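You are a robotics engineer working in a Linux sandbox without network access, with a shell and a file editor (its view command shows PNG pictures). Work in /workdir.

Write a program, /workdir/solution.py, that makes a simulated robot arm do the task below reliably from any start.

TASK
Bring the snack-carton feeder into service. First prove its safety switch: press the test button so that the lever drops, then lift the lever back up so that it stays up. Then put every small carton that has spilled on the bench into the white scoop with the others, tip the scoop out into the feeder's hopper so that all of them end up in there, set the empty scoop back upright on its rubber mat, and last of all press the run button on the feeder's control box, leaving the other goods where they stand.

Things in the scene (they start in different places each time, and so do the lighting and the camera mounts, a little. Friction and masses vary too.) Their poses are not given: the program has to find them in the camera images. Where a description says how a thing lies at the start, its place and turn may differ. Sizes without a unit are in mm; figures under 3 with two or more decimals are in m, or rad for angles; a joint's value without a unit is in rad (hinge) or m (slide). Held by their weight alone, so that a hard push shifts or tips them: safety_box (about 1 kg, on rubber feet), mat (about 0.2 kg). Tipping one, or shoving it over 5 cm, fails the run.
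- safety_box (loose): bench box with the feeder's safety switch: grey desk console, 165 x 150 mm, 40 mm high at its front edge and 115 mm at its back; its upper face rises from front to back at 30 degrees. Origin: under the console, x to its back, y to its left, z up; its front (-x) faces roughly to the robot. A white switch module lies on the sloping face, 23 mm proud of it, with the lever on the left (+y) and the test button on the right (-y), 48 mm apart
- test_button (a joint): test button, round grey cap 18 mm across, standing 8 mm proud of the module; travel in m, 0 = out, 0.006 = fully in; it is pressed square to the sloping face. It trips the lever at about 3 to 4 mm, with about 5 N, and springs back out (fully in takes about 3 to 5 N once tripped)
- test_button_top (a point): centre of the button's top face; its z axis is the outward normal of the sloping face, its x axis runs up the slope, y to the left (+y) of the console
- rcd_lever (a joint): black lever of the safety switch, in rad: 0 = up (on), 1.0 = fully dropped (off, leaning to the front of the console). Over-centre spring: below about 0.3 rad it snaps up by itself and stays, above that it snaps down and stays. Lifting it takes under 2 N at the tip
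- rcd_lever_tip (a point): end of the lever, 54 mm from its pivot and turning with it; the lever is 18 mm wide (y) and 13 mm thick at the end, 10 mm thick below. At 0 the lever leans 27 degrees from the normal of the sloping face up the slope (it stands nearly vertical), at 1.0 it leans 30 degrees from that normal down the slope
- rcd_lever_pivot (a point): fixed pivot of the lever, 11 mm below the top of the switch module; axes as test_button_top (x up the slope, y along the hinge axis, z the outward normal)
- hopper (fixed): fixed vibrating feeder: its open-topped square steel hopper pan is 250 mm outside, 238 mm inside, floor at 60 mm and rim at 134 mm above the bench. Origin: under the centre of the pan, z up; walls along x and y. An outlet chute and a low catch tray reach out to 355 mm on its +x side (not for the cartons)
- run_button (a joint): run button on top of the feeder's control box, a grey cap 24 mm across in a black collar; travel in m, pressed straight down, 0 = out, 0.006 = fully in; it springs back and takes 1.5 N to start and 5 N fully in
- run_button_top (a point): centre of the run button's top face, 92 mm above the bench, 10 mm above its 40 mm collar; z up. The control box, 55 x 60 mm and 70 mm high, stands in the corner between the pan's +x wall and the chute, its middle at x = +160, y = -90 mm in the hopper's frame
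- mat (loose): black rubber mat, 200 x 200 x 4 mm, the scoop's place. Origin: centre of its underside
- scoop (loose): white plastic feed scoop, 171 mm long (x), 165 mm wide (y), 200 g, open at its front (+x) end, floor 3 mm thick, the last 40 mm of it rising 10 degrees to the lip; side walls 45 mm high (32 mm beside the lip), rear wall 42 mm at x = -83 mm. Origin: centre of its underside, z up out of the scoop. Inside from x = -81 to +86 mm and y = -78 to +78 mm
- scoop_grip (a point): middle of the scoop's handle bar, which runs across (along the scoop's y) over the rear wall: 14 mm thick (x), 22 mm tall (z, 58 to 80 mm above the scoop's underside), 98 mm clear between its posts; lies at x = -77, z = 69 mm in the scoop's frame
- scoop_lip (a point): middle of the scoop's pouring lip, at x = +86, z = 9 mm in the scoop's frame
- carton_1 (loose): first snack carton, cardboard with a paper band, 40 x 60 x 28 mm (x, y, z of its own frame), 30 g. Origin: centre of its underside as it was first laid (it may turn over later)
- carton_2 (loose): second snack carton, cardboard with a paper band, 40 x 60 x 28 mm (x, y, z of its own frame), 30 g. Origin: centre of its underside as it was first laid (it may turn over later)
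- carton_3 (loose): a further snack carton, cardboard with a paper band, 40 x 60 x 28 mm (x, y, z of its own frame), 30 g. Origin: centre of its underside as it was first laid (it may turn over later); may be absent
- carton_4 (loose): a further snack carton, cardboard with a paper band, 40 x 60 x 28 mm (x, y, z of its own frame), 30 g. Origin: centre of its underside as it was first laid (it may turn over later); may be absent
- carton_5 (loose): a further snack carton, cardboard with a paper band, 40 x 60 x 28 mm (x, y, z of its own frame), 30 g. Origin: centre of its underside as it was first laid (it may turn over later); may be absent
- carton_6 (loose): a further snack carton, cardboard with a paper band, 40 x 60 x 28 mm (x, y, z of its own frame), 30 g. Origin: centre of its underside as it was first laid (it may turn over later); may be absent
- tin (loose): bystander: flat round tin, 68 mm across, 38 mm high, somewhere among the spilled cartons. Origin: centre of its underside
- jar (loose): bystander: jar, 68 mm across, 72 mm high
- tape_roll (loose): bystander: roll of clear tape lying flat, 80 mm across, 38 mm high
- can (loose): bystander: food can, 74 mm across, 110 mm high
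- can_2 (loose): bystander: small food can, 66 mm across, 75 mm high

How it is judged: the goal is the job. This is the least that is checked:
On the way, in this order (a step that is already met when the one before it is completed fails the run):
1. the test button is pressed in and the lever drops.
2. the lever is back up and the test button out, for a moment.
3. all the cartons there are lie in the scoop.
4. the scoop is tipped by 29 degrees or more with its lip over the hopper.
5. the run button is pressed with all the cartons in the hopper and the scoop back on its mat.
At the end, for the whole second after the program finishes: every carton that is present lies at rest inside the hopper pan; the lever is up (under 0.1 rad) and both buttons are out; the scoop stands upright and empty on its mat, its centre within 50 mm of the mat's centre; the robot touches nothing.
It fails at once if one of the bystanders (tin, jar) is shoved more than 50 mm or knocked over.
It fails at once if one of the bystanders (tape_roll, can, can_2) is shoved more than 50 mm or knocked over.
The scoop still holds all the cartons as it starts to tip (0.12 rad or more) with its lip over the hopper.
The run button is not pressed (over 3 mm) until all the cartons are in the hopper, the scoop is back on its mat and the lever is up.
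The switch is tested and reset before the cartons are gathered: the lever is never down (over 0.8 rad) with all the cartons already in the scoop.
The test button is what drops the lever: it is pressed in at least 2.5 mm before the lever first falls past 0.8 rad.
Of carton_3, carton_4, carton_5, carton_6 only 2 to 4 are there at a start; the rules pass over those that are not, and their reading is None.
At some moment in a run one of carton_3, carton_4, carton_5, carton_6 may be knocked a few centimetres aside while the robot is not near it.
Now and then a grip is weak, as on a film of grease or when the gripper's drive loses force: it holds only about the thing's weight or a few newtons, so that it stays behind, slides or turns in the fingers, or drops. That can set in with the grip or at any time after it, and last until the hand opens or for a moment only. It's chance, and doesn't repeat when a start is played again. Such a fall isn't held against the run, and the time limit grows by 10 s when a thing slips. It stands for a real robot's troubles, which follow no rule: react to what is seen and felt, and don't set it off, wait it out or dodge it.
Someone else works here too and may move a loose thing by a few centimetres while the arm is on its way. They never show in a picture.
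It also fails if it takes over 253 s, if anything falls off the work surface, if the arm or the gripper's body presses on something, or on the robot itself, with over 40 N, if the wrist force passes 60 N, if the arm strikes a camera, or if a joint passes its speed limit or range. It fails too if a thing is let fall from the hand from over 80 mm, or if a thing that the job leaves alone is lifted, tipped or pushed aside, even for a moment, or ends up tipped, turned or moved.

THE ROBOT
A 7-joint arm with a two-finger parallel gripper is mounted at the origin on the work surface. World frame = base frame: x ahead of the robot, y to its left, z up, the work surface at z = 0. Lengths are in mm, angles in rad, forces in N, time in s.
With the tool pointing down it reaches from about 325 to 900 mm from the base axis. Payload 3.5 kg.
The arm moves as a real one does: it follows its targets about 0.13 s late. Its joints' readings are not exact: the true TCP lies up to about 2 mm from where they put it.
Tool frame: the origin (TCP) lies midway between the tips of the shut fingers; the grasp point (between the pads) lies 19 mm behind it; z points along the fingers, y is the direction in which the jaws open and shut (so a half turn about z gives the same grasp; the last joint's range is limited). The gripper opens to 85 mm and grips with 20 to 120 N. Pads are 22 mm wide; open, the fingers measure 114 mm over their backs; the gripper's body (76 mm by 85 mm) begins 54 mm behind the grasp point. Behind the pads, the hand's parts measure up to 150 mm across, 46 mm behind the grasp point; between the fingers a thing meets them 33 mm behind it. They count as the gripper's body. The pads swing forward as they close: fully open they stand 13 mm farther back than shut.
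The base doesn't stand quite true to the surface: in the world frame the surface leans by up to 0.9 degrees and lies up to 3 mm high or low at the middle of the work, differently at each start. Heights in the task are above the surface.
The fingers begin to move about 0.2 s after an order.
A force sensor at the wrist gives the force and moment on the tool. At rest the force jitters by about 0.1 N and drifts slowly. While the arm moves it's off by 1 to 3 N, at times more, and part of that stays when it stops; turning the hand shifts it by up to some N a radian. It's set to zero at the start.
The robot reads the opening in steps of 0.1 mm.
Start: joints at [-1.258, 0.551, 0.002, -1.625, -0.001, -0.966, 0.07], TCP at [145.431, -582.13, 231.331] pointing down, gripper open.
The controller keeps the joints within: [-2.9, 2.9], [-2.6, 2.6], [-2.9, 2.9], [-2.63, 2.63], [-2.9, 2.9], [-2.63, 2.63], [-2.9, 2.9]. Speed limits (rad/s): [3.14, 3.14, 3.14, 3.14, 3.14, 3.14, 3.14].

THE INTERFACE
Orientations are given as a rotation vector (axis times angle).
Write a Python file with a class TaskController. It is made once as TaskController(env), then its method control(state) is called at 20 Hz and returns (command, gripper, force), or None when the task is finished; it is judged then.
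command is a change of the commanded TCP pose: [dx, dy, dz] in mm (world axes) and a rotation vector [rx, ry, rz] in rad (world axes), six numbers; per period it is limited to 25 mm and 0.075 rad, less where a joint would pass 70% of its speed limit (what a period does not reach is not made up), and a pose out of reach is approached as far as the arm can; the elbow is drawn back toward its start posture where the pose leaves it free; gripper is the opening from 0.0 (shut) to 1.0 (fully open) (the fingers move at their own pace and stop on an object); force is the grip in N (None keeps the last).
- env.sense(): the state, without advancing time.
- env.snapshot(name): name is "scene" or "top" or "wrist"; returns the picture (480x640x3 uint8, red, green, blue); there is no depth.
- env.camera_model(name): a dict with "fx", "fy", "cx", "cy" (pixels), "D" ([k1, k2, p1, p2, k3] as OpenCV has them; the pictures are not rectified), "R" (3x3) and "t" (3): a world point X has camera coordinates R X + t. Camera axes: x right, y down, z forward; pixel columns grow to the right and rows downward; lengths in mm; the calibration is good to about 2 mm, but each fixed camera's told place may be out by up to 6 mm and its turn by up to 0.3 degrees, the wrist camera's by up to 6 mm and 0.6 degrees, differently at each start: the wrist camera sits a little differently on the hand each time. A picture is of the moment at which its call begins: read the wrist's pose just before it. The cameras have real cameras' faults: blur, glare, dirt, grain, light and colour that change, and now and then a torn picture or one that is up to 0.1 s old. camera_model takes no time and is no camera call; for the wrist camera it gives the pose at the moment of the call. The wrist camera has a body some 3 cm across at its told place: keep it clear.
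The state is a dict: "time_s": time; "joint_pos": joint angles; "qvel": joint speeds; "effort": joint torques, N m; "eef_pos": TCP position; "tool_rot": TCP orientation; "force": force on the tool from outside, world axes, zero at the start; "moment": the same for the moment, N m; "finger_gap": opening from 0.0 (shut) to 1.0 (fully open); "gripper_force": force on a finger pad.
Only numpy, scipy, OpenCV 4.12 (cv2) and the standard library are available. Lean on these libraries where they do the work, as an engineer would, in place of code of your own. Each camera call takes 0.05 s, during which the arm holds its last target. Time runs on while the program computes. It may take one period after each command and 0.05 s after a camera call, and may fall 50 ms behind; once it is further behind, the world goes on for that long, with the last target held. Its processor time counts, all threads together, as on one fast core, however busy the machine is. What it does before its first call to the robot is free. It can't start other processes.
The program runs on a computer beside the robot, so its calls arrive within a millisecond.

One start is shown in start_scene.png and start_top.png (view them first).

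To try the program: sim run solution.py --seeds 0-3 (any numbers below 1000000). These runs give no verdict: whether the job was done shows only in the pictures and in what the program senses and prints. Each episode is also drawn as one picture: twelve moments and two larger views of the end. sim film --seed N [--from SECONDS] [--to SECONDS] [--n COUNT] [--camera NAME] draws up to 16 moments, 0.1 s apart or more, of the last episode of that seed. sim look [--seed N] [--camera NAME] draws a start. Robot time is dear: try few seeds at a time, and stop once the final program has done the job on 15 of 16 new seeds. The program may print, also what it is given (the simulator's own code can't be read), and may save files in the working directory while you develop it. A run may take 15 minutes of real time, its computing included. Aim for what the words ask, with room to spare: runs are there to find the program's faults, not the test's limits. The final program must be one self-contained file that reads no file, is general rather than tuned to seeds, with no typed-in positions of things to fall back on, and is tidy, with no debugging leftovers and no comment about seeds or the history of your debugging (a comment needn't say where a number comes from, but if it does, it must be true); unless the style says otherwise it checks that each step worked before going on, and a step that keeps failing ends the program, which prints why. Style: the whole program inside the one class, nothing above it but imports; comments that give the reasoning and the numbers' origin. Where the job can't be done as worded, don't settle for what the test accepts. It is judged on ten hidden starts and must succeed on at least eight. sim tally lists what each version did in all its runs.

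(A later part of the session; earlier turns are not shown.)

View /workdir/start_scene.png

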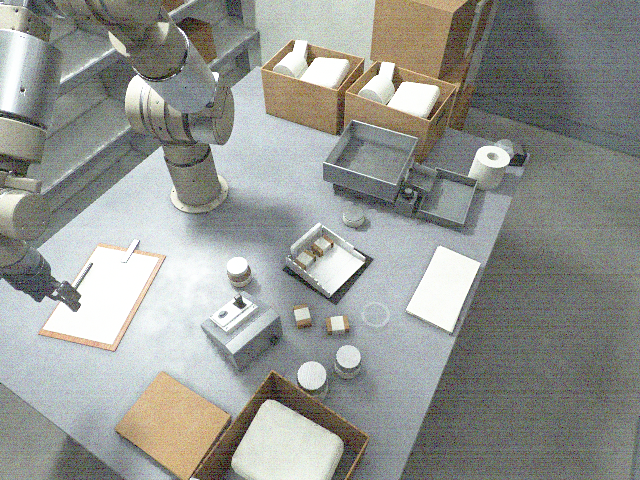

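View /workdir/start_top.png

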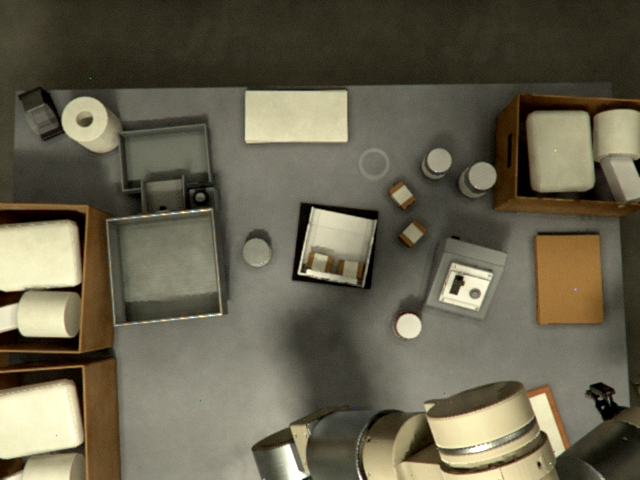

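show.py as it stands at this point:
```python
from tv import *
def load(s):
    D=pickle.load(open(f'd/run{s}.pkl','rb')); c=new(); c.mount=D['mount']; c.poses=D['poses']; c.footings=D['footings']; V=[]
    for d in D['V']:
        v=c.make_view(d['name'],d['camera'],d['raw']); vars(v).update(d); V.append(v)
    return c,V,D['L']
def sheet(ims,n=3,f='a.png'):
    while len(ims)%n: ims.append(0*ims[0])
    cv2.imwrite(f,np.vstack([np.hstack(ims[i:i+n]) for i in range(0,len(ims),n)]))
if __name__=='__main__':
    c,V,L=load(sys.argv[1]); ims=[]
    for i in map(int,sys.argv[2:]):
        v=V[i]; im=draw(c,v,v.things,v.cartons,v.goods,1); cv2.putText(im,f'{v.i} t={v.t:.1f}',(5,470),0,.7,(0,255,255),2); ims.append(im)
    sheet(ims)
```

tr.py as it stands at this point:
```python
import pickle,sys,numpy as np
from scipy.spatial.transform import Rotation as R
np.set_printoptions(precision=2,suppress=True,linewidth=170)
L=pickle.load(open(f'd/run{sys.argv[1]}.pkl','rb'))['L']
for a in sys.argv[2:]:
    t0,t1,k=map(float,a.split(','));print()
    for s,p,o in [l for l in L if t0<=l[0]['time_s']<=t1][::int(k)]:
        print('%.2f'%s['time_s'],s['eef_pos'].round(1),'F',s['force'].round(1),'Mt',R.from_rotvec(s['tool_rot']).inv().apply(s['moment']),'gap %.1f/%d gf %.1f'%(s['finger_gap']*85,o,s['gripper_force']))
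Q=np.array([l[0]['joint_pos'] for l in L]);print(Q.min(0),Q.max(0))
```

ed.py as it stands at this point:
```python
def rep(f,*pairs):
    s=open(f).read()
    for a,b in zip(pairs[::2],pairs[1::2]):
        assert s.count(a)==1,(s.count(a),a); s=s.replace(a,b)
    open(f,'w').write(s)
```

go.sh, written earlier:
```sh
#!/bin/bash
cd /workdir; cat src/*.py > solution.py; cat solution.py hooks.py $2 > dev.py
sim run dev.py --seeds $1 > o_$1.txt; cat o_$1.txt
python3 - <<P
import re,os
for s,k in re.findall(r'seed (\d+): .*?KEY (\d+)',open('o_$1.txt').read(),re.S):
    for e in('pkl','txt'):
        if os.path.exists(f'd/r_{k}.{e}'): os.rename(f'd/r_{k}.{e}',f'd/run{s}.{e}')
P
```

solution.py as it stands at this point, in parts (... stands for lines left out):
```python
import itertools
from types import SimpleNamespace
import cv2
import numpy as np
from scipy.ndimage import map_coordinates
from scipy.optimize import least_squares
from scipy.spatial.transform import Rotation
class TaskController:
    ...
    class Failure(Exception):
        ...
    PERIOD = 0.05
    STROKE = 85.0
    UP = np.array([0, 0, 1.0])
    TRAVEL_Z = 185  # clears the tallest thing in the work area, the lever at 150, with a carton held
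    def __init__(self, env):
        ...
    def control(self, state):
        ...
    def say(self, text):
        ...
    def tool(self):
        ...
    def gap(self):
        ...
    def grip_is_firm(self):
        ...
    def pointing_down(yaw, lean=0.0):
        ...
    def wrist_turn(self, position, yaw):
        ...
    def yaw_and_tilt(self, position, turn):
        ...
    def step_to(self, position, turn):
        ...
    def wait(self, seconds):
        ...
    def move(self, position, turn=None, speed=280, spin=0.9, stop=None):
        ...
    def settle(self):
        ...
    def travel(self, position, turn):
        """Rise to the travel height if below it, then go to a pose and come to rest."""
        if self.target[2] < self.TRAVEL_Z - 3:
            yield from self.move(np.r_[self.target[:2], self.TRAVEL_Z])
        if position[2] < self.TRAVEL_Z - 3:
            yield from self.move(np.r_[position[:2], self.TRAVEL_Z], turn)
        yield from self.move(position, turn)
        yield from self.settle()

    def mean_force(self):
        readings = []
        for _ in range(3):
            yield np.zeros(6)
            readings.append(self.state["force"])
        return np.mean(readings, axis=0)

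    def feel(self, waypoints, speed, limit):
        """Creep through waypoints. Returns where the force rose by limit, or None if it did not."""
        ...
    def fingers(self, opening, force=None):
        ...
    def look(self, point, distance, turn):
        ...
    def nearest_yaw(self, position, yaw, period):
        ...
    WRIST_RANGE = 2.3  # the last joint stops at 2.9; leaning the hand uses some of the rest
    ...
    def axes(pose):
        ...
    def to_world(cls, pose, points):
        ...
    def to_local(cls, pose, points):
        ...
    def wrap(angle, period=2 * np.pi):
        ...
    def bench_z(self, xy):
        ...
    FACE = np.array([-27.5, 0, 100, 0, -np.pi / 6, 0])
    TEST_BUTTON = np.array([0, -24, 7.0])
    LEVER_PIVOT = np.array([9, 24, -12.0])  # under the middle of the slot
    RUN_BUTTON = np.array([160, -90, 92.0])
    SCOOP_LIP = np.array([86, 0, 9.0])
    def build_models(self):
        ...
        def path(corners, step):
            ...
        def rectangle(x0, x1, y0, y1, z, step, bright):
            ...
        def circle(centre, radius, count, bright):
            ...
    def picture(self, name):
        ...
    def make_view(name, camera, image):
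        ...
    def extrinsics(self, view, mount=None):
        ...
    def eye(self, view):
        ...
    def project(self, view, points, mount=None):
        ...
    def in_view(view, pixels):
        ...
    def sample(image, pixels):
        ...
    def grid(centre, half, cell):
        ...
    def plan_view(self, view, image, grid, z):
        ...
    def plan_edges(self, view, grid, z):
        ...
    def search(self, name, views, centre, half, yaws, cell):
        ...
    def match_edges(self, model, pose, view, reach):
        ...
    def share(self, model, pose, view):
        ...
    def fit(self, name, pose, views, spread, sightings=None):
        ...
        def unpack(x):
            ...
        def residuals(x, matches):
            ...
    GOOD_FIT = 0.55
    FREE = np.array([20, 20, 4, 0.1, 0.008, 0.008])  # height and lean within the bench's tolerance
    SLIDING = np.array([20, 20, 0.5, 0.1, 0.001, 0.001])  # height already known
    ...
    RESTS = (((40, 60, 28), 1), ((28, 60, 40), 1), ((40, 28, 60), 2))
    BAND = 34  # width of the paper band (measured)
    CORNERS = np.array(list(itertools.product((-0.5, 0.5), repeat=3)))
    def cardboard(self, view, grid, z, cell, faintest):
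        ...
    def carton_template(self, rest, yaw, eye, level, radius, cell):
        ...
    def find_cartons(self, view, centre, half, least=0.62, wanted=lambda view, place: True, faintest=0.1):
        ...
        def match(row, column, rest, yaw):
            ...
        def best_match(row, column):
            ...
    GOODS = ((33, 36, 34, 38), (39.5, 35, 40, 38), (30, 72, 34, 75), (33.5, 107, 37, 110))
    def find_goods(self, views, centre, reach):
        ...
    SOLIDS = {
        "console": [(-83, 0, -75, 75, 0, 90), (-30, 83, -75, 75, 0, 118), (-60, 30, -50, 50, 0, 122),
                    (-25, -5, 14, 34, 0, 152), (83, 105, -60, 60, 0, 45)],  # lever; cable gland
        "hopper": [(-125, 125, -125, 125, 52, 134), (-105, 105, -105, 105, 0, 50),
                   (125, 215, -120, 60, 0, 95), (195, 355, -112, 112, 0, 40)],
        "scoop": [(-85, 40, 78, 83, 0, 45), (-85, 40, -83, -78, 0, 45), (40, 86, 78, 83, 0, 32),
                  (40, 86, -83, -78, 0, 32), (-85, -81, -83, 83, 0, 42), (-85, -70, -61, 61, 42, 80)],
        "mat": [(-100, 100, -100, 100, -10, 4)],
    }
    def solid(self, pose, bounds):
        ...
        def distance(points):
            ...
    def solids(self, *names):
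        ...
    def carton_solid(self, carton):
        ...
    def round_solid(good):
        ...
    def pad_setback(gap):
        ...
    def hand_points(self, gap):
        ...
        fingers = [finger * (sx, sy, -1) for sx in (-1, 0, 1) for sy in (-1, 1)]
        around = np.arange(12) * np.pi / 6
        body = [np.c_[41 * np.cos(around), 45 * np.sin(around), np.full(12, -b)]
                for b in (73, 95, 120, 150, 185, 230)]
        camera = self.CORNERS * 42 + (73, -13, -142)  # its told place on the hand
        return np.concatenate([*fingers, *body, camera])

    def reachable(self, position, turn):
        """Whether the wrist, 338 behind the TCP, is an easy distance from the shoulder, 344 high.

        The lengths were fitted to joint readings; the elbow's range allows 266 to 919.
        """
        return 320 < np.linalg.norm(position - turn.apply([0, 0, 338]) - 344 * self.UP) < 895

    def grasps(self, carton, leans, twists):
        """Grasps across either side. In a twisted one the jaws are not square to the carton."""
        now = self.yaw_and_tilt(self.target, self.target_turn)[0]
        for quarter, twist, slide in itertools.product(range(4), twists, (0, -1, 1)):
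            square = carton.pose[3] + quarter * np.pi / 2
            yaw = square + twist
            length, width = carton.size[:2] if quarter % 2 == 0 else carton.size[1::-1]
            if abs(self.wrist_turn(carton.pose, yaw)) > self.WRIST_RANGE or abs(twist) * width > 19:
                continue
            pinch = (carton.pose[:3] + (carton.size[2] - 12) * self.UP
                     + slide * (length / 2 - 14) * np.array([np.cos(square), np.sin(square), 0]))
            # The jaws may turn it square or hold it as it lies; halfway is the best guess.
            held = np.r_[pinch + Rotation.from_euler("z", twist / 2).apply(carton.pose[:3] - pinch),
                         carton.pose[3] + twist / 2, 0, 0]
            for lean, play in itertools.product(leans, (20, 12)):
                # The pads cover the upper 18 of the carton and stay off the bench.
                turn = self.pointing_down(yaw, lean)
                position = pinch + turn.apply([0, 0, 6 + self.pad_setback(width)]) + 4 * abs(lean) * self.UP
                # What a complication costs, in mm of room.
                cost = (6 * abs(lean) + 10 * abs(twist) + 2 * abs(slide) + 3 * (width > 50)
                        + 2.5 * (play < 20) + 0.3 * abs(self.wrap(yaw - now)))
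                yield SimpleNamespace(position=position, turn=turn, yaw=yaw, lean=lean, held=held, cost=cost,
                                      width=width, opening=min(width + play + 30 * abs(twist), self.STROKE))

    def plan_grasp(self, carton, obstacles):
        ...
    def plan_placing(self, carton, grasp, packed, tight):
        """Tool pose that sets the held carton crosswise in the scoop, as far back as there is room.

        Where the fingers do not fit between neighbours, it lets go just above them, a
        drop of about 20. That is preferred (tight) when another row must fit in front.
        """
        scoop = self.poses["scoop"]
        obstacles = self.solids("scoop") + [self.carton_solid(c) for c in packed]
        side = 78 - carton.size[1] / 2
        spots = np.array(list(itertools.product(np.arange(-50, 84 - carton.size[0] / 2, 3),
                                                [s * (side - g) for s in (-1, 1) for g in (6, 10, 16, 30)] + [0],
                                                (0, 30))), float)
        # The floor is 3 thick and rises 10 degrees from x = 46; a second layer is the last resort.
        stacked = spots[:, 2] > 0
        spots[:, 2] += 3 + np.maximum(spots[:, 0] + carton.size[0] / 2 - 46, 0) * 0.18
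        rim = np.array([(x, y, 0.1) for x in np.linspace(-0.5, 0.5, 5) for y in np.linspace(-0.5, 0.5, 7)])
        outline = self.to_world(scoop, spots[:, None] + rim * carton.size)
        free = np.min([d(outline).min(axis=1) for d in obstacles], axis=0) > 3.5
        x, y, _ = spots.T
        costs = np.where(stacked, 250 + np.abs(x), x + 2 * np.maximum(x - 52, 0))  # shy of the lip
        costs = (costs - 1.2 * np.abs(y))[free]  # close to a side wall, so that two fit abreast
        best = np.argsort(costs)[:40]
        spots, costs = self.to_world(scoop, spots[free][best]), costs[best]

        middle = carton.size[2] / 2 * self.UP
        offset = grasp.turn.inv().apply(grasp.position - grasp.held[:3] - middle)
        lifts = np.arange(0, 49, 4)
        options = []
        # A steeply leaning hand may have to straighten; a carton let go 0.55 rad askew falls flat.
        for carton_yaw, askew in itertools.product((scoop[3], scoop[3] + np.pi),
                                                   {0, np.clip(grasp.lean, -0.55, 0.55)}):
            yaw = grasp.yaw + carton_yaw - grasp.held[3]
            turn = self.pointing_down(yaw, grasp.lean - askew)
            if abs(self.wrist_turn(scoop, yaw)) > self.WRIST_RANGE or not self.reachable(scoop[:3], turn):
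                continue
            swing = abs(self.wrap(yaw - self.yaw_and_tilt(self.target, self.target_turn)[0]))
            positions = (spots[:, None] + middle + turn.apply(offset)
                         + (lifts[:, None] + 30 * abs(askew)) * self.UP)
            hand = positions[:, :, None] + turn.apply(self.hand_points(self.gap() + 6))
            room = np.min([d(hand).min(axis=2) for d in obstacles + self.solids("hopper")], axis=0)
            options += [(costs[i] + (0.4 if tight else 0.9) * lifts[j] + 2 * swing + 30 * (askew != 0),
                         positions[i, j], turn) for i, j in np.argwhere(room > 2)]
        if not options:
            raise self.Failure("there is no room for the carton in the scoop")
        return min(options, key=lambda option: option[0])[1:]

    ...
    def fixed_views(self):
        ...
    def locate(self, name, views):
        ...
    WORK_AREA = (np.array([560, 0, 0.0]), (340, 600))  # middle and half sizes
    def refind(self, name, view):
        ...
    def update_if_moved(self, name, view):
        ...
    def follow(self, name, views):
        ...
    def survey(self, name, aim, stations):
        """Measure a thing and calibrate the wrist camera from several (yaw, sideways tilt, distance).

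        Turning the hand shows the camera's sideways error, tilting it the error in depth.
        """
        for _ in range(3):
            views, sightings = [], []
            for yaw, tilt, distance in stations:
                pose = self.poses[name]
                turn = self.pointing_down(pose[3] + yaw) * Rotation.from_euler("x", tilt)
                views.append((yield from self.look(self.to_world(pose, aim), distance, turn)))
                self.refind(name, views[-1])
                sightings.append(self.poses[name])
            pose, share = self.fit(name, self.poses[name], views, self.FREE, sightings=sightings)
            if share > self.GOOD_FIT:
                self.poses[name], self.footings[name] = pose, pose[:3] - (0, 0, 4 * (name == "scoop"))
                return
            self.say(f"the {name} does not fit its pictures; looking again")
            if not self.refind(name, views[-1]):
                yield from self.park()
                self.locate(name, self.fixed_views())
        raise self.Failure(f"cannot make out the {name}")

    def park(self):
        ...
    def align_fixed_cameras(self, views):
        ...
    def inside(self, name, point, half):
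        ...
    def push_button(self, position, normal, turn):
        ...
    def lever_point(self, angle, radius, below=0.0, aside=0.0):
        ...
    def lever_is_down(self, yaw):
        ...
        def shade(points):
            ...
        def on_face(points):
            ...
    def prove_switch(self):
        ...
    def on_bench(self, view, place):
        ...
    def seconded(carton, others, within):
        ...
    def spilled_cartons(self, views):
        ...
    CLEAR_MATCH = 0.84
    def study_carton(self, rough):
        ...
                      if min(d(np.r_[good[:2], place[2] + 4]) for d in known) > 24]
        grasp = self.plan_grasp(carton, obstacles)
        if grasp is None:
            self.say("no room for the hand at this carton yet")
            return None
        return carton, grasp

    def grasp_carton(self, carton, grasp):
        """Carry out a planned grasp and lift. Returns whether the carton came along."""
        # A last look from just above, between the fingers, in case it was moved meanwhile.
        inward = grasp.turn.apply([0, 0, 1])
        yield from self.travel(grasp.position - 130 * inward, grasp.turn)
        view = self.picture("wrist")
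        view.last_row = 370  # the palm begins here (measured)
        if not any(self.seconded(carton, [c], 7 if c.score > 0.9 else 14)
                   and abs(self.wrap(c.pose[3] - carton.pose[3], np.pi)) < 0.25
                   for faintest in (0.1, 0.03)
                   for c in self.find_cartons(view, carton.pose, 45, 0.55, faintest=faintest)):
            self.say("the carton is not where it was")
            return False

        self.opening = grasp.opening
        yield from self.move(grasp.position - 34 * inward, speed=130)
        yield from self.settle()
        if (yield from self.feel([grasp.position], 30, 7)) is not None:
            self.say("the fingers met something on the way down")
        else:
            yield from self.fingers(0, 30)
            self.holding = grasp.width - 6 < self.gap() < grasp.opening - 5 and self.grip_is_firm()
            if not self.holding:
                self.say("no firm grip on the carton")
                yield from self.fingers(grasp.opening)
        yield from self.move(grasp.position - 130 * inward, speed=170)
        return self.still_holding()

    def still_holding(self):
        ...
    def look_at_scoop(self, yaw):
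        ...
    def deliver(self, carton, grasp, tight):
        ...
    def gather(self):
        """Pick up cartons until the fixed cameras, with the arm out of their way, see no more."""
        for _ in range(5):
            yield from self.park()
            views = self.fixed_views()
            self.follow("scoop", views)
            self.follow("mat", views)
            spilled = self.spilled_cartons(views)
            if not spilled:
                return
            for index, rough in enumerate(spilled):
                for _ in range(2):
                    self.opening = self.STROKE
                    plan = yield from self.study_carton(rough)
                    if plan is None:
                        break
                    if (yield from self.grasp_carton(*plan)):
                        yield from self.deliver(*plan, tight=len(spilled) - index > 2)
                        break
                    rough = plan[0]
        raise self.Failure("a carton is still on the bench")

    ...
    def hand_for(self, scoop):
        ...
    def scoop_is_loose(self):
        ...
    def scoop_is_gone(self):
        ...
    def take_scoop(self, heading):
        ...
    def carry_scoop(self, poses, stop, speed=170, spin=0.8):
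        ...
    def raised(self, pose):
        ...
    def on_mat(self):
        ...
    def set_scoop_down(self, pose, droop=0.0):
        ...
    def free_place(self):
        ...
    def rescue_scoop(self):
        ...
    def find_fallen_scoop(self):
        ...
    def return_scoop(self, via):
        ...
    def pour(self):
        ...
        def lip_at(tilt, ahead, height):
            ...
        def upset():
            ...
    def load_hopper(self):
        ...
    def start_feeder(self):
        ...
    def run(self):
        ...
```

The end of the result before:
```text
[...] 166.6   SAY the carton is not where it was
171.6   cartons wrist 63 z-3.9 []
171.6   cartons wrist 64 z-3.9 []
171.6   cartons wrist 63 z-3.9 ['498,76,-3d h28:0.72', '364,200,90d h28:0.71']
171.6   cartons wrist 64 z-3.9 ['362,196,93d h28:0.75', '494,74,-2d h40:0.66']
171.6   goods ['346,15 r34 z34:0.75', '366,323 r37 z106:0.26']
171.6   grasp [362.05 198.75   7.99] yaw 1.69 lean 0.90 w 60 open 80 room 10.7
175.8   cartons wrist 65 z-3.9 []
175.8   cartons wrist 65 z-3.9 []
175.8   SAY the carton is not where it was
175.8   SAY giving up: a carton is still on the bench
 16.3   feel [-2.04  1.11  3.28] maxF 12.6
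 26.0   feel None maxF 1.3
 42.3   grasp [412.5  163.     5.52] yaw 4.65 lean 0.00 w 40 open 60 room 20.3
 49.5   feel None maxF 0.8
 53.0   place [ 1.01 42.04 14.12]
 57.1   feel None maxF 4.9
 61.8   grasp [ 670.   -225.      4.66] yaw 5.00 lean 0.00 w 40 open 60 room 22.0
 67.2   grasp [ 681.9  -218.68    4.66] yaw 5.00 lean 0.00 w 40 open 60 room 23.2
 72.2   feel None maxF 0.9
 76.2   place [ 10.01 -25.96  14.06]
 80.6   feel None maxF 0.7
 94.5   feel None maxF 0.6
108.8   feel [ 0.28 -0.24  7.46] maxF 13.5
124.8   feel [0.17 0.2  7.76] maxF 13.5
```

```bash
cd /workdir; sed -n '/ 4[0-9]\.[0-9] /,/ 72\./p' d/run9.txt | cut -c1-200; python3 show.py 9 17 18 21 24 34 35;python3 tr.py 9 98,102.3,6 42,45.5,6; sed -n '/ 53\.0 /,/ 57\./p' d/run2.txt | cut -c1-200
```

View /workdir/a.png

```text
 41.4   cartons wrist 16 z-3.9 []
 41.4   cartons wrist 17 z-3.9 []
 41.4   cartons wrist 16 z-3.9 ['364,201,90d h28:0.69', '490,76,2d h28:0.63']
 41.4   cartons wrist 17 z-3.9 ['362,196,93d h28:0.74', '487,74,0d h28:0.69']
 41.4   goods ['346,15 r34 z34:0.74', '368,321 r37 z106:0.25']
 41.4   grasp [362.05 198.75   7.99] yaw 1.69 lean 0.90 w 60 open 80 room 10.7
 45.4   cartons wrist 18 z-3.9 []
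 45.4   cartons wrist 18 z-3.9 []
 45.4   SAY the carton is not where it was
 50.4   fit console [19] [ 359.12 -334.9     0.13] [-29.07   0.46   0.13] share 0.74
 50.4   cartons wrist 19 z-3.9 []
 50.4   cartons wrist 20 z-3.9 []
 50.4   cartons wrist 19 z-3.9 ['364,200,90d h28:0.70', '493,76,2d h28:0.62']
 50.4   cartons wrist 20 z-3.9 ['362,196,93d h28:0.74', '488,74,0d h40:0.69']
 50.4   goods ['346,15 r34 z34:0.75', '366,323 r37 z106:0.26']
 50.4   grasp [362.05 198.75   7.99] yaw 1.69 lean 0.90 w 60 open 80 room 10.7
 54.5   cartons wrist 21 z-3.9 []
 54.5   cartons wrist 21 z-3.9 []
 54.5   SAY the carton is not where it was
 59.7   fit console [22] [ 362.57 -335.08    0.25] [-29.31   0.46   0.13] share 0.73
 59.7   cartons wrist 22 z0.1 ['668,-221,7d h28:0.93']
 59.7   cartons wrist 23 z0.1 ['668,-221,7d h28:0.95']
 59.7   goods ['754,-257 r34 z75:0.80', '654,-383 r40 z38:0.49', '586,-291 r40 z38:0.40', '666,-213 r34 z38:0.31', '666,-235 r34 z75:0.29']
 59.7   grasp [ 665.58 -205.12    7.26] yaw 1.69 lean 0.00 w 40 open 60 room 11.9
 61.9   cartons wrist 24 z0.1 ['666,-220,7d h28:0.96']
 64.8   feel None maxF 0.7
 65.3   fingers (0, 30) gap 39.1
 67.7   fit scoop [25] [540.27 -11.01   2.58] [ 4.49  0.24 -0.04] share 0.90
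 67.7   cartons wrist 25 z6.6 ['485,25,0d h28:0.85', '498,-53,3d h40:0.84']
 67.7   place [ 3.95 57.99 14.13]
 72.1   feel None maxF 0.6

98.98 [296.1  38.8 273.9] F [-0.6  0.5 -0.1] Mt [-0.01  0.01 -0.  ] gap 85.0/85 gf 0.0
99.28 [297.9  41.1 270.6] F [-0.9  0.6 -0.1] Mt [-0.02  0.01  0.  ] gap 85.0/85 gf 0.0
99.58 [307.9  48.5 259.5] F [-0.3  0.9  0.3] Mt [-0.11 -0.   -0.  ] gap 85.0/85 gf 0.0
99.88 [322.3  59.2 242.6] F [-0.9  1.2 -0.6] Mt [-0.21 -0.09  0.01] gap 85.0/85 gf 0.0
100.18 [339.2  71.2 223.1] F [-1.2  0.8 -0.5] Mt [-0.26 -0.26  0.  ] gap 85.0/85 gf 0.0
100.48 [355.3  82.9 204.2] F [-0.7  0.2  0.2] Mt [-0.21 -0.44  0.  ] gap 85.0/85 gf 0.0
100.78 [367.7  92.2 189.5] F [-1.4  0.1  0.3] Mt [-0.11 -0.57 -0.  ] gap 85.0/85 gf 0.0
101.08 [373.9  96.9 182. ] F [-1.2 -0.  -0.3] Mt [-0.04 -0.63  0.01] gap 85.0/85 gf 0.0
101.38 [375.4  97.8 156.8] F [-1.2  0.5  0.9] Mt [-0.01 -0.58  0.01] gap 85.0/85 gf 0.0
101.68 [373.3  98.7  97.4] F [-1.4 -0.  -1.6] Mt [-0.02 -0.66  0.  ] gap 85.0/85 gf 0.0
101.98 [374.7  98.1  88.7] F [-1.3  0.1  0.2] Mt [-0.01 -0.61  0.01] gap 85.0/85 gf 0.0

42.33 [296.1  38.9 273.8] F [-0.6  0.3 -0.1] Mt [-0.    0.02  0.  ] gap 85.0/85 gf 0.0
42.62 [297.9  41.4 270.6] F [-0.5  0.7  0.4] Mt [-0.02  0.   -0.  ] gap 85.0/85 gf 0.0
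42.92 [307.6  48.  259.4] F [-0.4  0.4 -0.3] Mt [-0.11 -0.   -0.  ] gap 85.0/85 gf 0.0
43.23 [322.1  58.7 242.5] F [-0.6  0.1  0.1] Mt [-0.22 -0.09 -0.  ] gap 85.0/85 gf 0.0
43.52 [338.9  70.8 222.9] F [-1.5  0.2 -0.9] Mt [-0.26 -0.26  0.  ] gap 85.0/85 gf 0.0
43.83 [355.   82.5 204. ] F [-0.6  0.2  0.1] Mt [-0.21 -0.45  0.  ] gap 85.0/85 gf 0.0
44.12 [367.5  91.8 189.2] F [-1.2 -0.6  0. ] Mt [-0.1  -0.58  0.  ] gap 85.0/85 gf 0.0
44.42 [373.7  96.5 181.7] F [-0.9 -0.4  0.1] Mt [-0.03 -0.64 -0.  ] gap 85.0/85 gf 0.0
44.73 [375.2  97.6 156.6] F [-0.7 -0.3  0.2] Mt [-0.01 -0.58 -0.  ] gap 85.0/85 gf 0.0
45.02 [373.2  98.5  97.2] F [-0.6 -0.2 -1.1] Mt [-0.01 -0.67  0.01] gap 85.0/85 gf 0.0
45.33 [374.5  97.9  88.6] F [-1.  -0.1  0.1] Mt [-0.01 -0.61  0.01] gap 85.0/85 gf 0.0
[-1.26 -0.02 -0.48 -2.27 -0.21 -1.53 -2.78] [ 0.89  0.96  0.25 -1.1   0.86 -0.27  1.29]
 53.0   fit scoop [19] [568.21  45.61   3.65] [-7.53 -0.07  0.2 ] share 0.96
 53.0   cartons wrist 19 z7.6 ['519,14,170d h28:0.90', '522,91,-5d h28:0.89']
 53.0   place [ 1.01 42.04 14.12]
 57.1   feel None maxF 4.9
```

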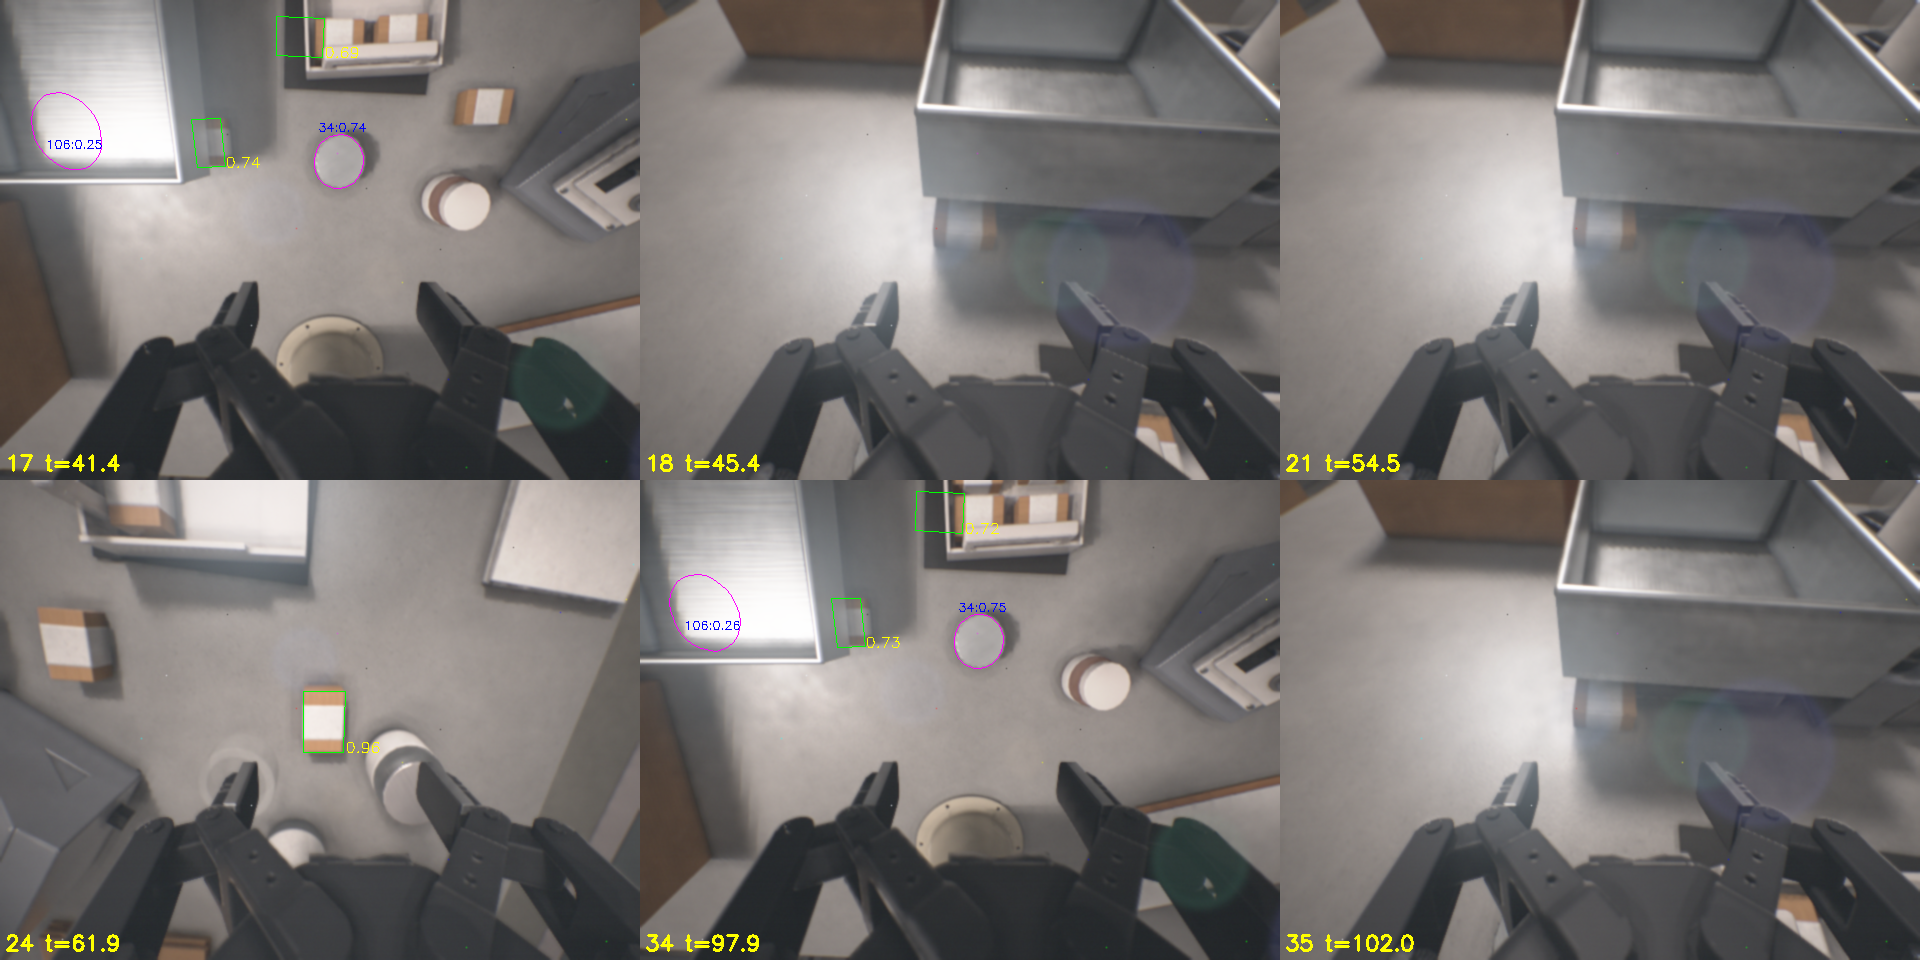

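```bash
cd /workdir; python3 - <<'E'
from show import *
c,V,L=load(9)
for s,_,_ in L[::12]:
    R=Rotation.from_rotvec(s['tool_rot'])
    if R.apply([0,0,1])[2]>-.9 and s['time_s']<60 or abs(s['joint_pos'][6])>2.5 and s['time_s']<60:
        w=s['eef_pos']-R.apply([0,0,338])-[0,0,344];d=np.linalg.norm(w)
        F=Rotation.from_euler('ZY',[np.arctan2(w[1],w[0]),np.arccos(w[2]/d)+np.arccos((392**2+d*d-526**2)/(784*d))])
        print('%.1f'%s['time_s'],s['joint_pos'],(F.inv()*R*Rotation.from_euler('z',np.pi)).as_euler('ZYZ'),np.abs(s['qvel']).max().round(2))
E
```

```text
43.9 [-0.32  0.45  0.06 -2.13  0.75 -1.01 -2.15] [ 0.78  0.97 -2.29] 1.39
44.5 [-0.48  0.6   0.19 -2.11  0.81 -1.06 -2.62] [ 0.89  1.08 -2.81] 0.15
45.1 [-0.5   0.8   0.22 -2.11  0.85 -0.91 -2.77] [ 0.99  0.96 -3.02] 0.2
46.0 [-0.5   0.77  0.22 -2.12  0.85 -0.93 -2.75] [ 0.98  0.98 -2.99] 0.41
46.6 [-0.48  0.58  0.19 -2.11  0.81 -1.07 -2.59] [ 0.88  1.08 -2.79] 0.35
47.2 [-0.31  0.39  0.01 -2.11  0.68 -1.06 -2.  ] [ 0.69  1.01 -2.12] 1.51
53.1 [-0.39  0.48  0.12 -2.13  0.76 -1.02 -2.27] [ 0.81  1.   -2.44] 1.2
53.7 [-0.49  0.6   0.21 -2.11  0.81 -1.05 -2.62] [ 0.89  1.07 -2.83] 0.2
54.3 [-0.51  0.81  0.23 -2.11  0.85 -0.9  -2.77] [ 1.    0.96 -3.03] 0.03
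55.3 [-0.51  0.72  0.22 -2.12  0.83 -0.96 -2.71] [ 0.95  1.   -2.95] 0.49
55.9 [-0.49  0.57  0.19 -2.07  0.76 -1.08 -2.57] [ 0.83  1.09 -2.76] 0.38
56.5 [-0.46  0.48  0.09 -1.74  0.42 -1.2  -2.27] [ 0.44  1.18 -2.38] 0.71
```

```bash
cd /workdir; python3 - <<'E'
from ed import rep
s=open('src/4plan.py').read()
a=s.index("    def reachable");b=s.index("    def grasps")
s=s[:a]+'''    def reachable(self, position, turn):
        """Whether the elbow and the last joint have range to spare for a tool pose.

        Lengths fitted to joint readings: shoulder 344 high, upper arm 526, forearm
        392, wrist to TCP 338. The elbow allows 266 to 918 from shoulder to wrist.
        """
        wrist = position - turn.apply([0, 0, 338]) - 344 * self.UP
        span = np.linalg.norm(wrist)
        yaw, *tilt = self.yaw_and_tilt(position, turn)
        upright = -self.wrist_turn(position, yaw)
        if not 320 < span < 895 or abs(upright) > self.WRIST_RANGE:
            return False
        # A marked lean turns the last joint further; this overstates it by 0.1 to 0.25 (measured).
        pitch = np.arccos(wrist[2] / span) + np.arccos((392 ** 2 + span ** 2 - 526 ** 2) / (784 * span))
        forearm = Rotation.from_euler("ZY", [np.arctan2(wrist[1], wrist[0]), pitch])
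        x, y, _ = turn.inv().apply(forearm.apply(self.UP))
        return np.linalg.norm(tilt) < 0.35 or abs(upright + self.wrap(np.arctan2(-y, x) - upright)) < 2.9

'''+s[b:]
open('src/4plan.py','w').write(s)
rep('src/4plan.py',"if abs(self.wrist_turn(carton.pose, yaw)) > self.WRIST_RANGE or abs(twist) * width > 19:","if abs(twist) * width > 19:  # the long way, a carton must be nearly square to fit",
"if abs(self.wrist_turn(scoop, yaw)) > self.WRIST_RANGE or not self.reachable","if not self.reachable")
s=open('src/5task.py').read()
a=s.index("    def grasp_carton");b=s.index('            self.say("the carton is not where')
s=s[:a]+'''    def still_there(self, carton):
        """A last look from just above, between the fingers, in case the carton was moved meanwhile."""
        view = self.picture("wrist")
        view.last_row = 370  # the palm begins here (measured)
        return any(self.seconded(carton, [seen], 7 if seen.score > 0.9 else 14)
                   and abs(self.wrap(seen.pose[3] - carton.pose[3], np.pi)) < 0.25
                   for faintest in (0.1, 0.03)
                   for seen in self.find_cartons(view, carton.pose, 45, 0.6, faintest=faintest))

    def grasp_carton(self, carton, grasp, confirmed):
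        """Carry out a planned grasp and lift. Returns whether the carton came along."""
        inward = grasp.turn.apply([0, 0, 1])
        yield from self.travel(grasp.position - 130 * inward, grasp.turn)
        if not confirmed and not self.still_there(carton):
'''+s[b:]
open('src/5task.py','w').write(s)
rep('src/5task.py','"the carton is not where it was"','"the carton is not seen where it was"','''                for _ in range(2):
''','''                for again in (False, True):
''','''                    if (yield from self.grasp_carton(*plan)):''','''                    # Found twice in the same place, it needs no last look, which flare can blind.
                    confirmed = again and self.seconded(rough, plan[:1], 5)
                    if (yield from self.grasp_carton(*plan, confirmed)):''')
rep('src/1motion.py','''        yield from self.move(position, turn)
        yield from self.settle()
''','''        for _ in range(3):
            yield from self.move(position, turn)
            yield from self.settle()
            if np.linalg.norm(self.target - position) < 6 and (self.target_turn * turn.inv()).magnitude() < 0.04:
                return
        raise self.Failure(f"the arm does not reach {np.round(position)}")
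''')
E
cat src/*.py > solution.py; python3 - <<'E'
from show import *
c,V,L=load(9)
print([(round(l,2),bool(c.reachable(np.array([362,198,8.]),c.pointing_down(1.69,l)))) for l in (.45,.6,.75,.9)])
E
./go.sh 9,11,12; grep -hE "grasp|place|feel|fingers \(0" d/run9.txt d/run11.txt d/run12.txt
```

```text
[(0.45, False), (0.6, False), (0.75, False), (0.9, False)]
seed 9: ran (186.14 s, 15.19 s of it while the program computed)
  peaks (forces smoothed over 0.04 s; joint_speed as a share of its limit): {'wrist_N': 13.3, 'joint_speed': 0.7}; upsets: ['carton_4 was moved 22 mm at 23.2 s', 'carton_6 knocked at 36.5 s']
  printed:
    KEY 05416739
     18.1 s: the test button dropped the lever
     27.9 s: the lever is back up
     58.5 s: put a carton in the scoop
     75.3 s: put a carton in the scoop
     94.1 s: put a carton in the scoop
    107.7 s: the scoop is slipping
    132.5 s: the scoop is slipping
    162.3 s: tipped the scoop out
    175.7 s: bench and scoop are clear; about 4 cartons show in the hopper
    184.8 s: pressed the run button 6.3 mm in
seed 11: ran (122.14 s, 9.44 s of it while the program computed)
  peaks (forces smoothed over 0.04 s; joint_speed as a share of its limit): {'wrist_N': 13.29, 'joint_speed': 0.5}; upsets: ['carton_6 knocked at 21.6 s']
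  printed:
    KEY 05272544
     18.4 s: the test button dropped the lever
     27.8 s: the lever is back up
     57.7 s: put a carton in the scoop
     78.3 s: put a carton in the scoop
     97.9 s: tipped the scoop out
    111.5 s: bench and scoop are clear; about 4 cartons show in the hopper
    120.8 s: pressed the run button 6.5 mm in
seed 12: ran (42.16 s, 2.81 s of it while the program computed)
  peaks (forces smoothed over 0.04 s; joint_speed as a share of its limit): {'wrist_N': 12.61, 'joint_speed': 0.47}; upsets: ['carton_3 knocked at 14.1 s']
  printed:
    KEY 05311073
     18.4 s: the test button dropped the lever
     40.6 s: giving up: the lever does not stay up
seed 9 drawn, picture: /workdir/pics/film_26_9.png
seed 11 drawn, picture: /workdir/pics/film_26_11.png
seed 12 drawn, picture: /workdir/pics/film_26_12.png
3 run
 16.5   feel [-2.07  1.09  3.35] maxF 13.1
 26.1   feel None maxF 1.8
 41.5   grasp [361.99 205.99   5.93] yaw 4.77 lean -0.75 w 60 open 80 room 3.4
 48.9   feel None maxF 0.6
 49.4   fingers (0, 30) gap 59.1
 53.6   place [-13.7   41.95  52.84]
 57.6   feel None maxF 0.6
 61.6   grasp [ 667.5  -221.      3.59] yaw 0.12 lean 0.00 w 60 open 80 room 14.7
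 66.7   feel None maxF 0.9
 67.2   fingers (0, 30) gap 59.0
 70.4   place [ -5.07 -32.02  22.52]
 74.4   feel None maxF 0.7
 79.0   grasp [ 424.   -180.      6.55] yaw 1.60 lean 0.00 w 40 open 60 room 21.3
 85.9   feel None maxF 0.7
 86.5   fingers (0, 30) gap 39.1
 88.9   place [ 45.97 -42.01  13.72]
 93.2   feel None maxF 0.7
107.1   feel None maxF 0.7
107.6   fingers (0, 120) gap 12.1
112.2   feel [1.45 0.07 9.62] maxF 11.5
131.8   feel None maxF 0.7
132.4   fingers (0, 120) gap 12.1
135.7   feel [ 6.41  0.26 20.21] maxF 11.7
155.3   feel None maxF 0.7
155.8   fingers (0, 120) gap 12.1
169.5   feel [0.49 0.09 8.03] maxF 9.8
183.6   feel [-0.21 -0.15  7.93] maxF 13.2
 16.8   feel [-2.17  1.58  3.8 ] maxF 13.0
 26.4   feel None maxF 2.2
 41.8   grasp [ 401.5  -181.      2.28] yaw 7.33 lean 0.00 w 40 open 60 room 48.7
 49.0   feel None maxF 0.6
 49.5   fingers (0, 30) gap 39.1
 52.7   place [  4.1  -41.99  14.12]
 56.8   feel None maxF 1.1
 61.8   grasp [492.04  34.54   3.59] yaw 7.07 lean 0.30 w 40 open 60 room 14.4
 69.1   feel None maxF 0.6
 69.6   fingers (0, 30) gap 39.1
 72.7   place [16.08 28.64 11.74]
 77.4   feel None maxF 0.6
 91.0   feel None maxF 0.7
 91.6   fingers (0, 120) gap 12.1
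105.2   feel [ 0.08 -0.17  7.02] maxF 6.3
119.6   feel [-0.2  -0.16  8.75] maxF 13.0
 16.7   feel [-1.94  1.8   3.87] maxF 12.3
 26.4   feel None maxF 1.5
 33.0   feel None maxF 0.7
 39.2   feel None maxF 0.6
```

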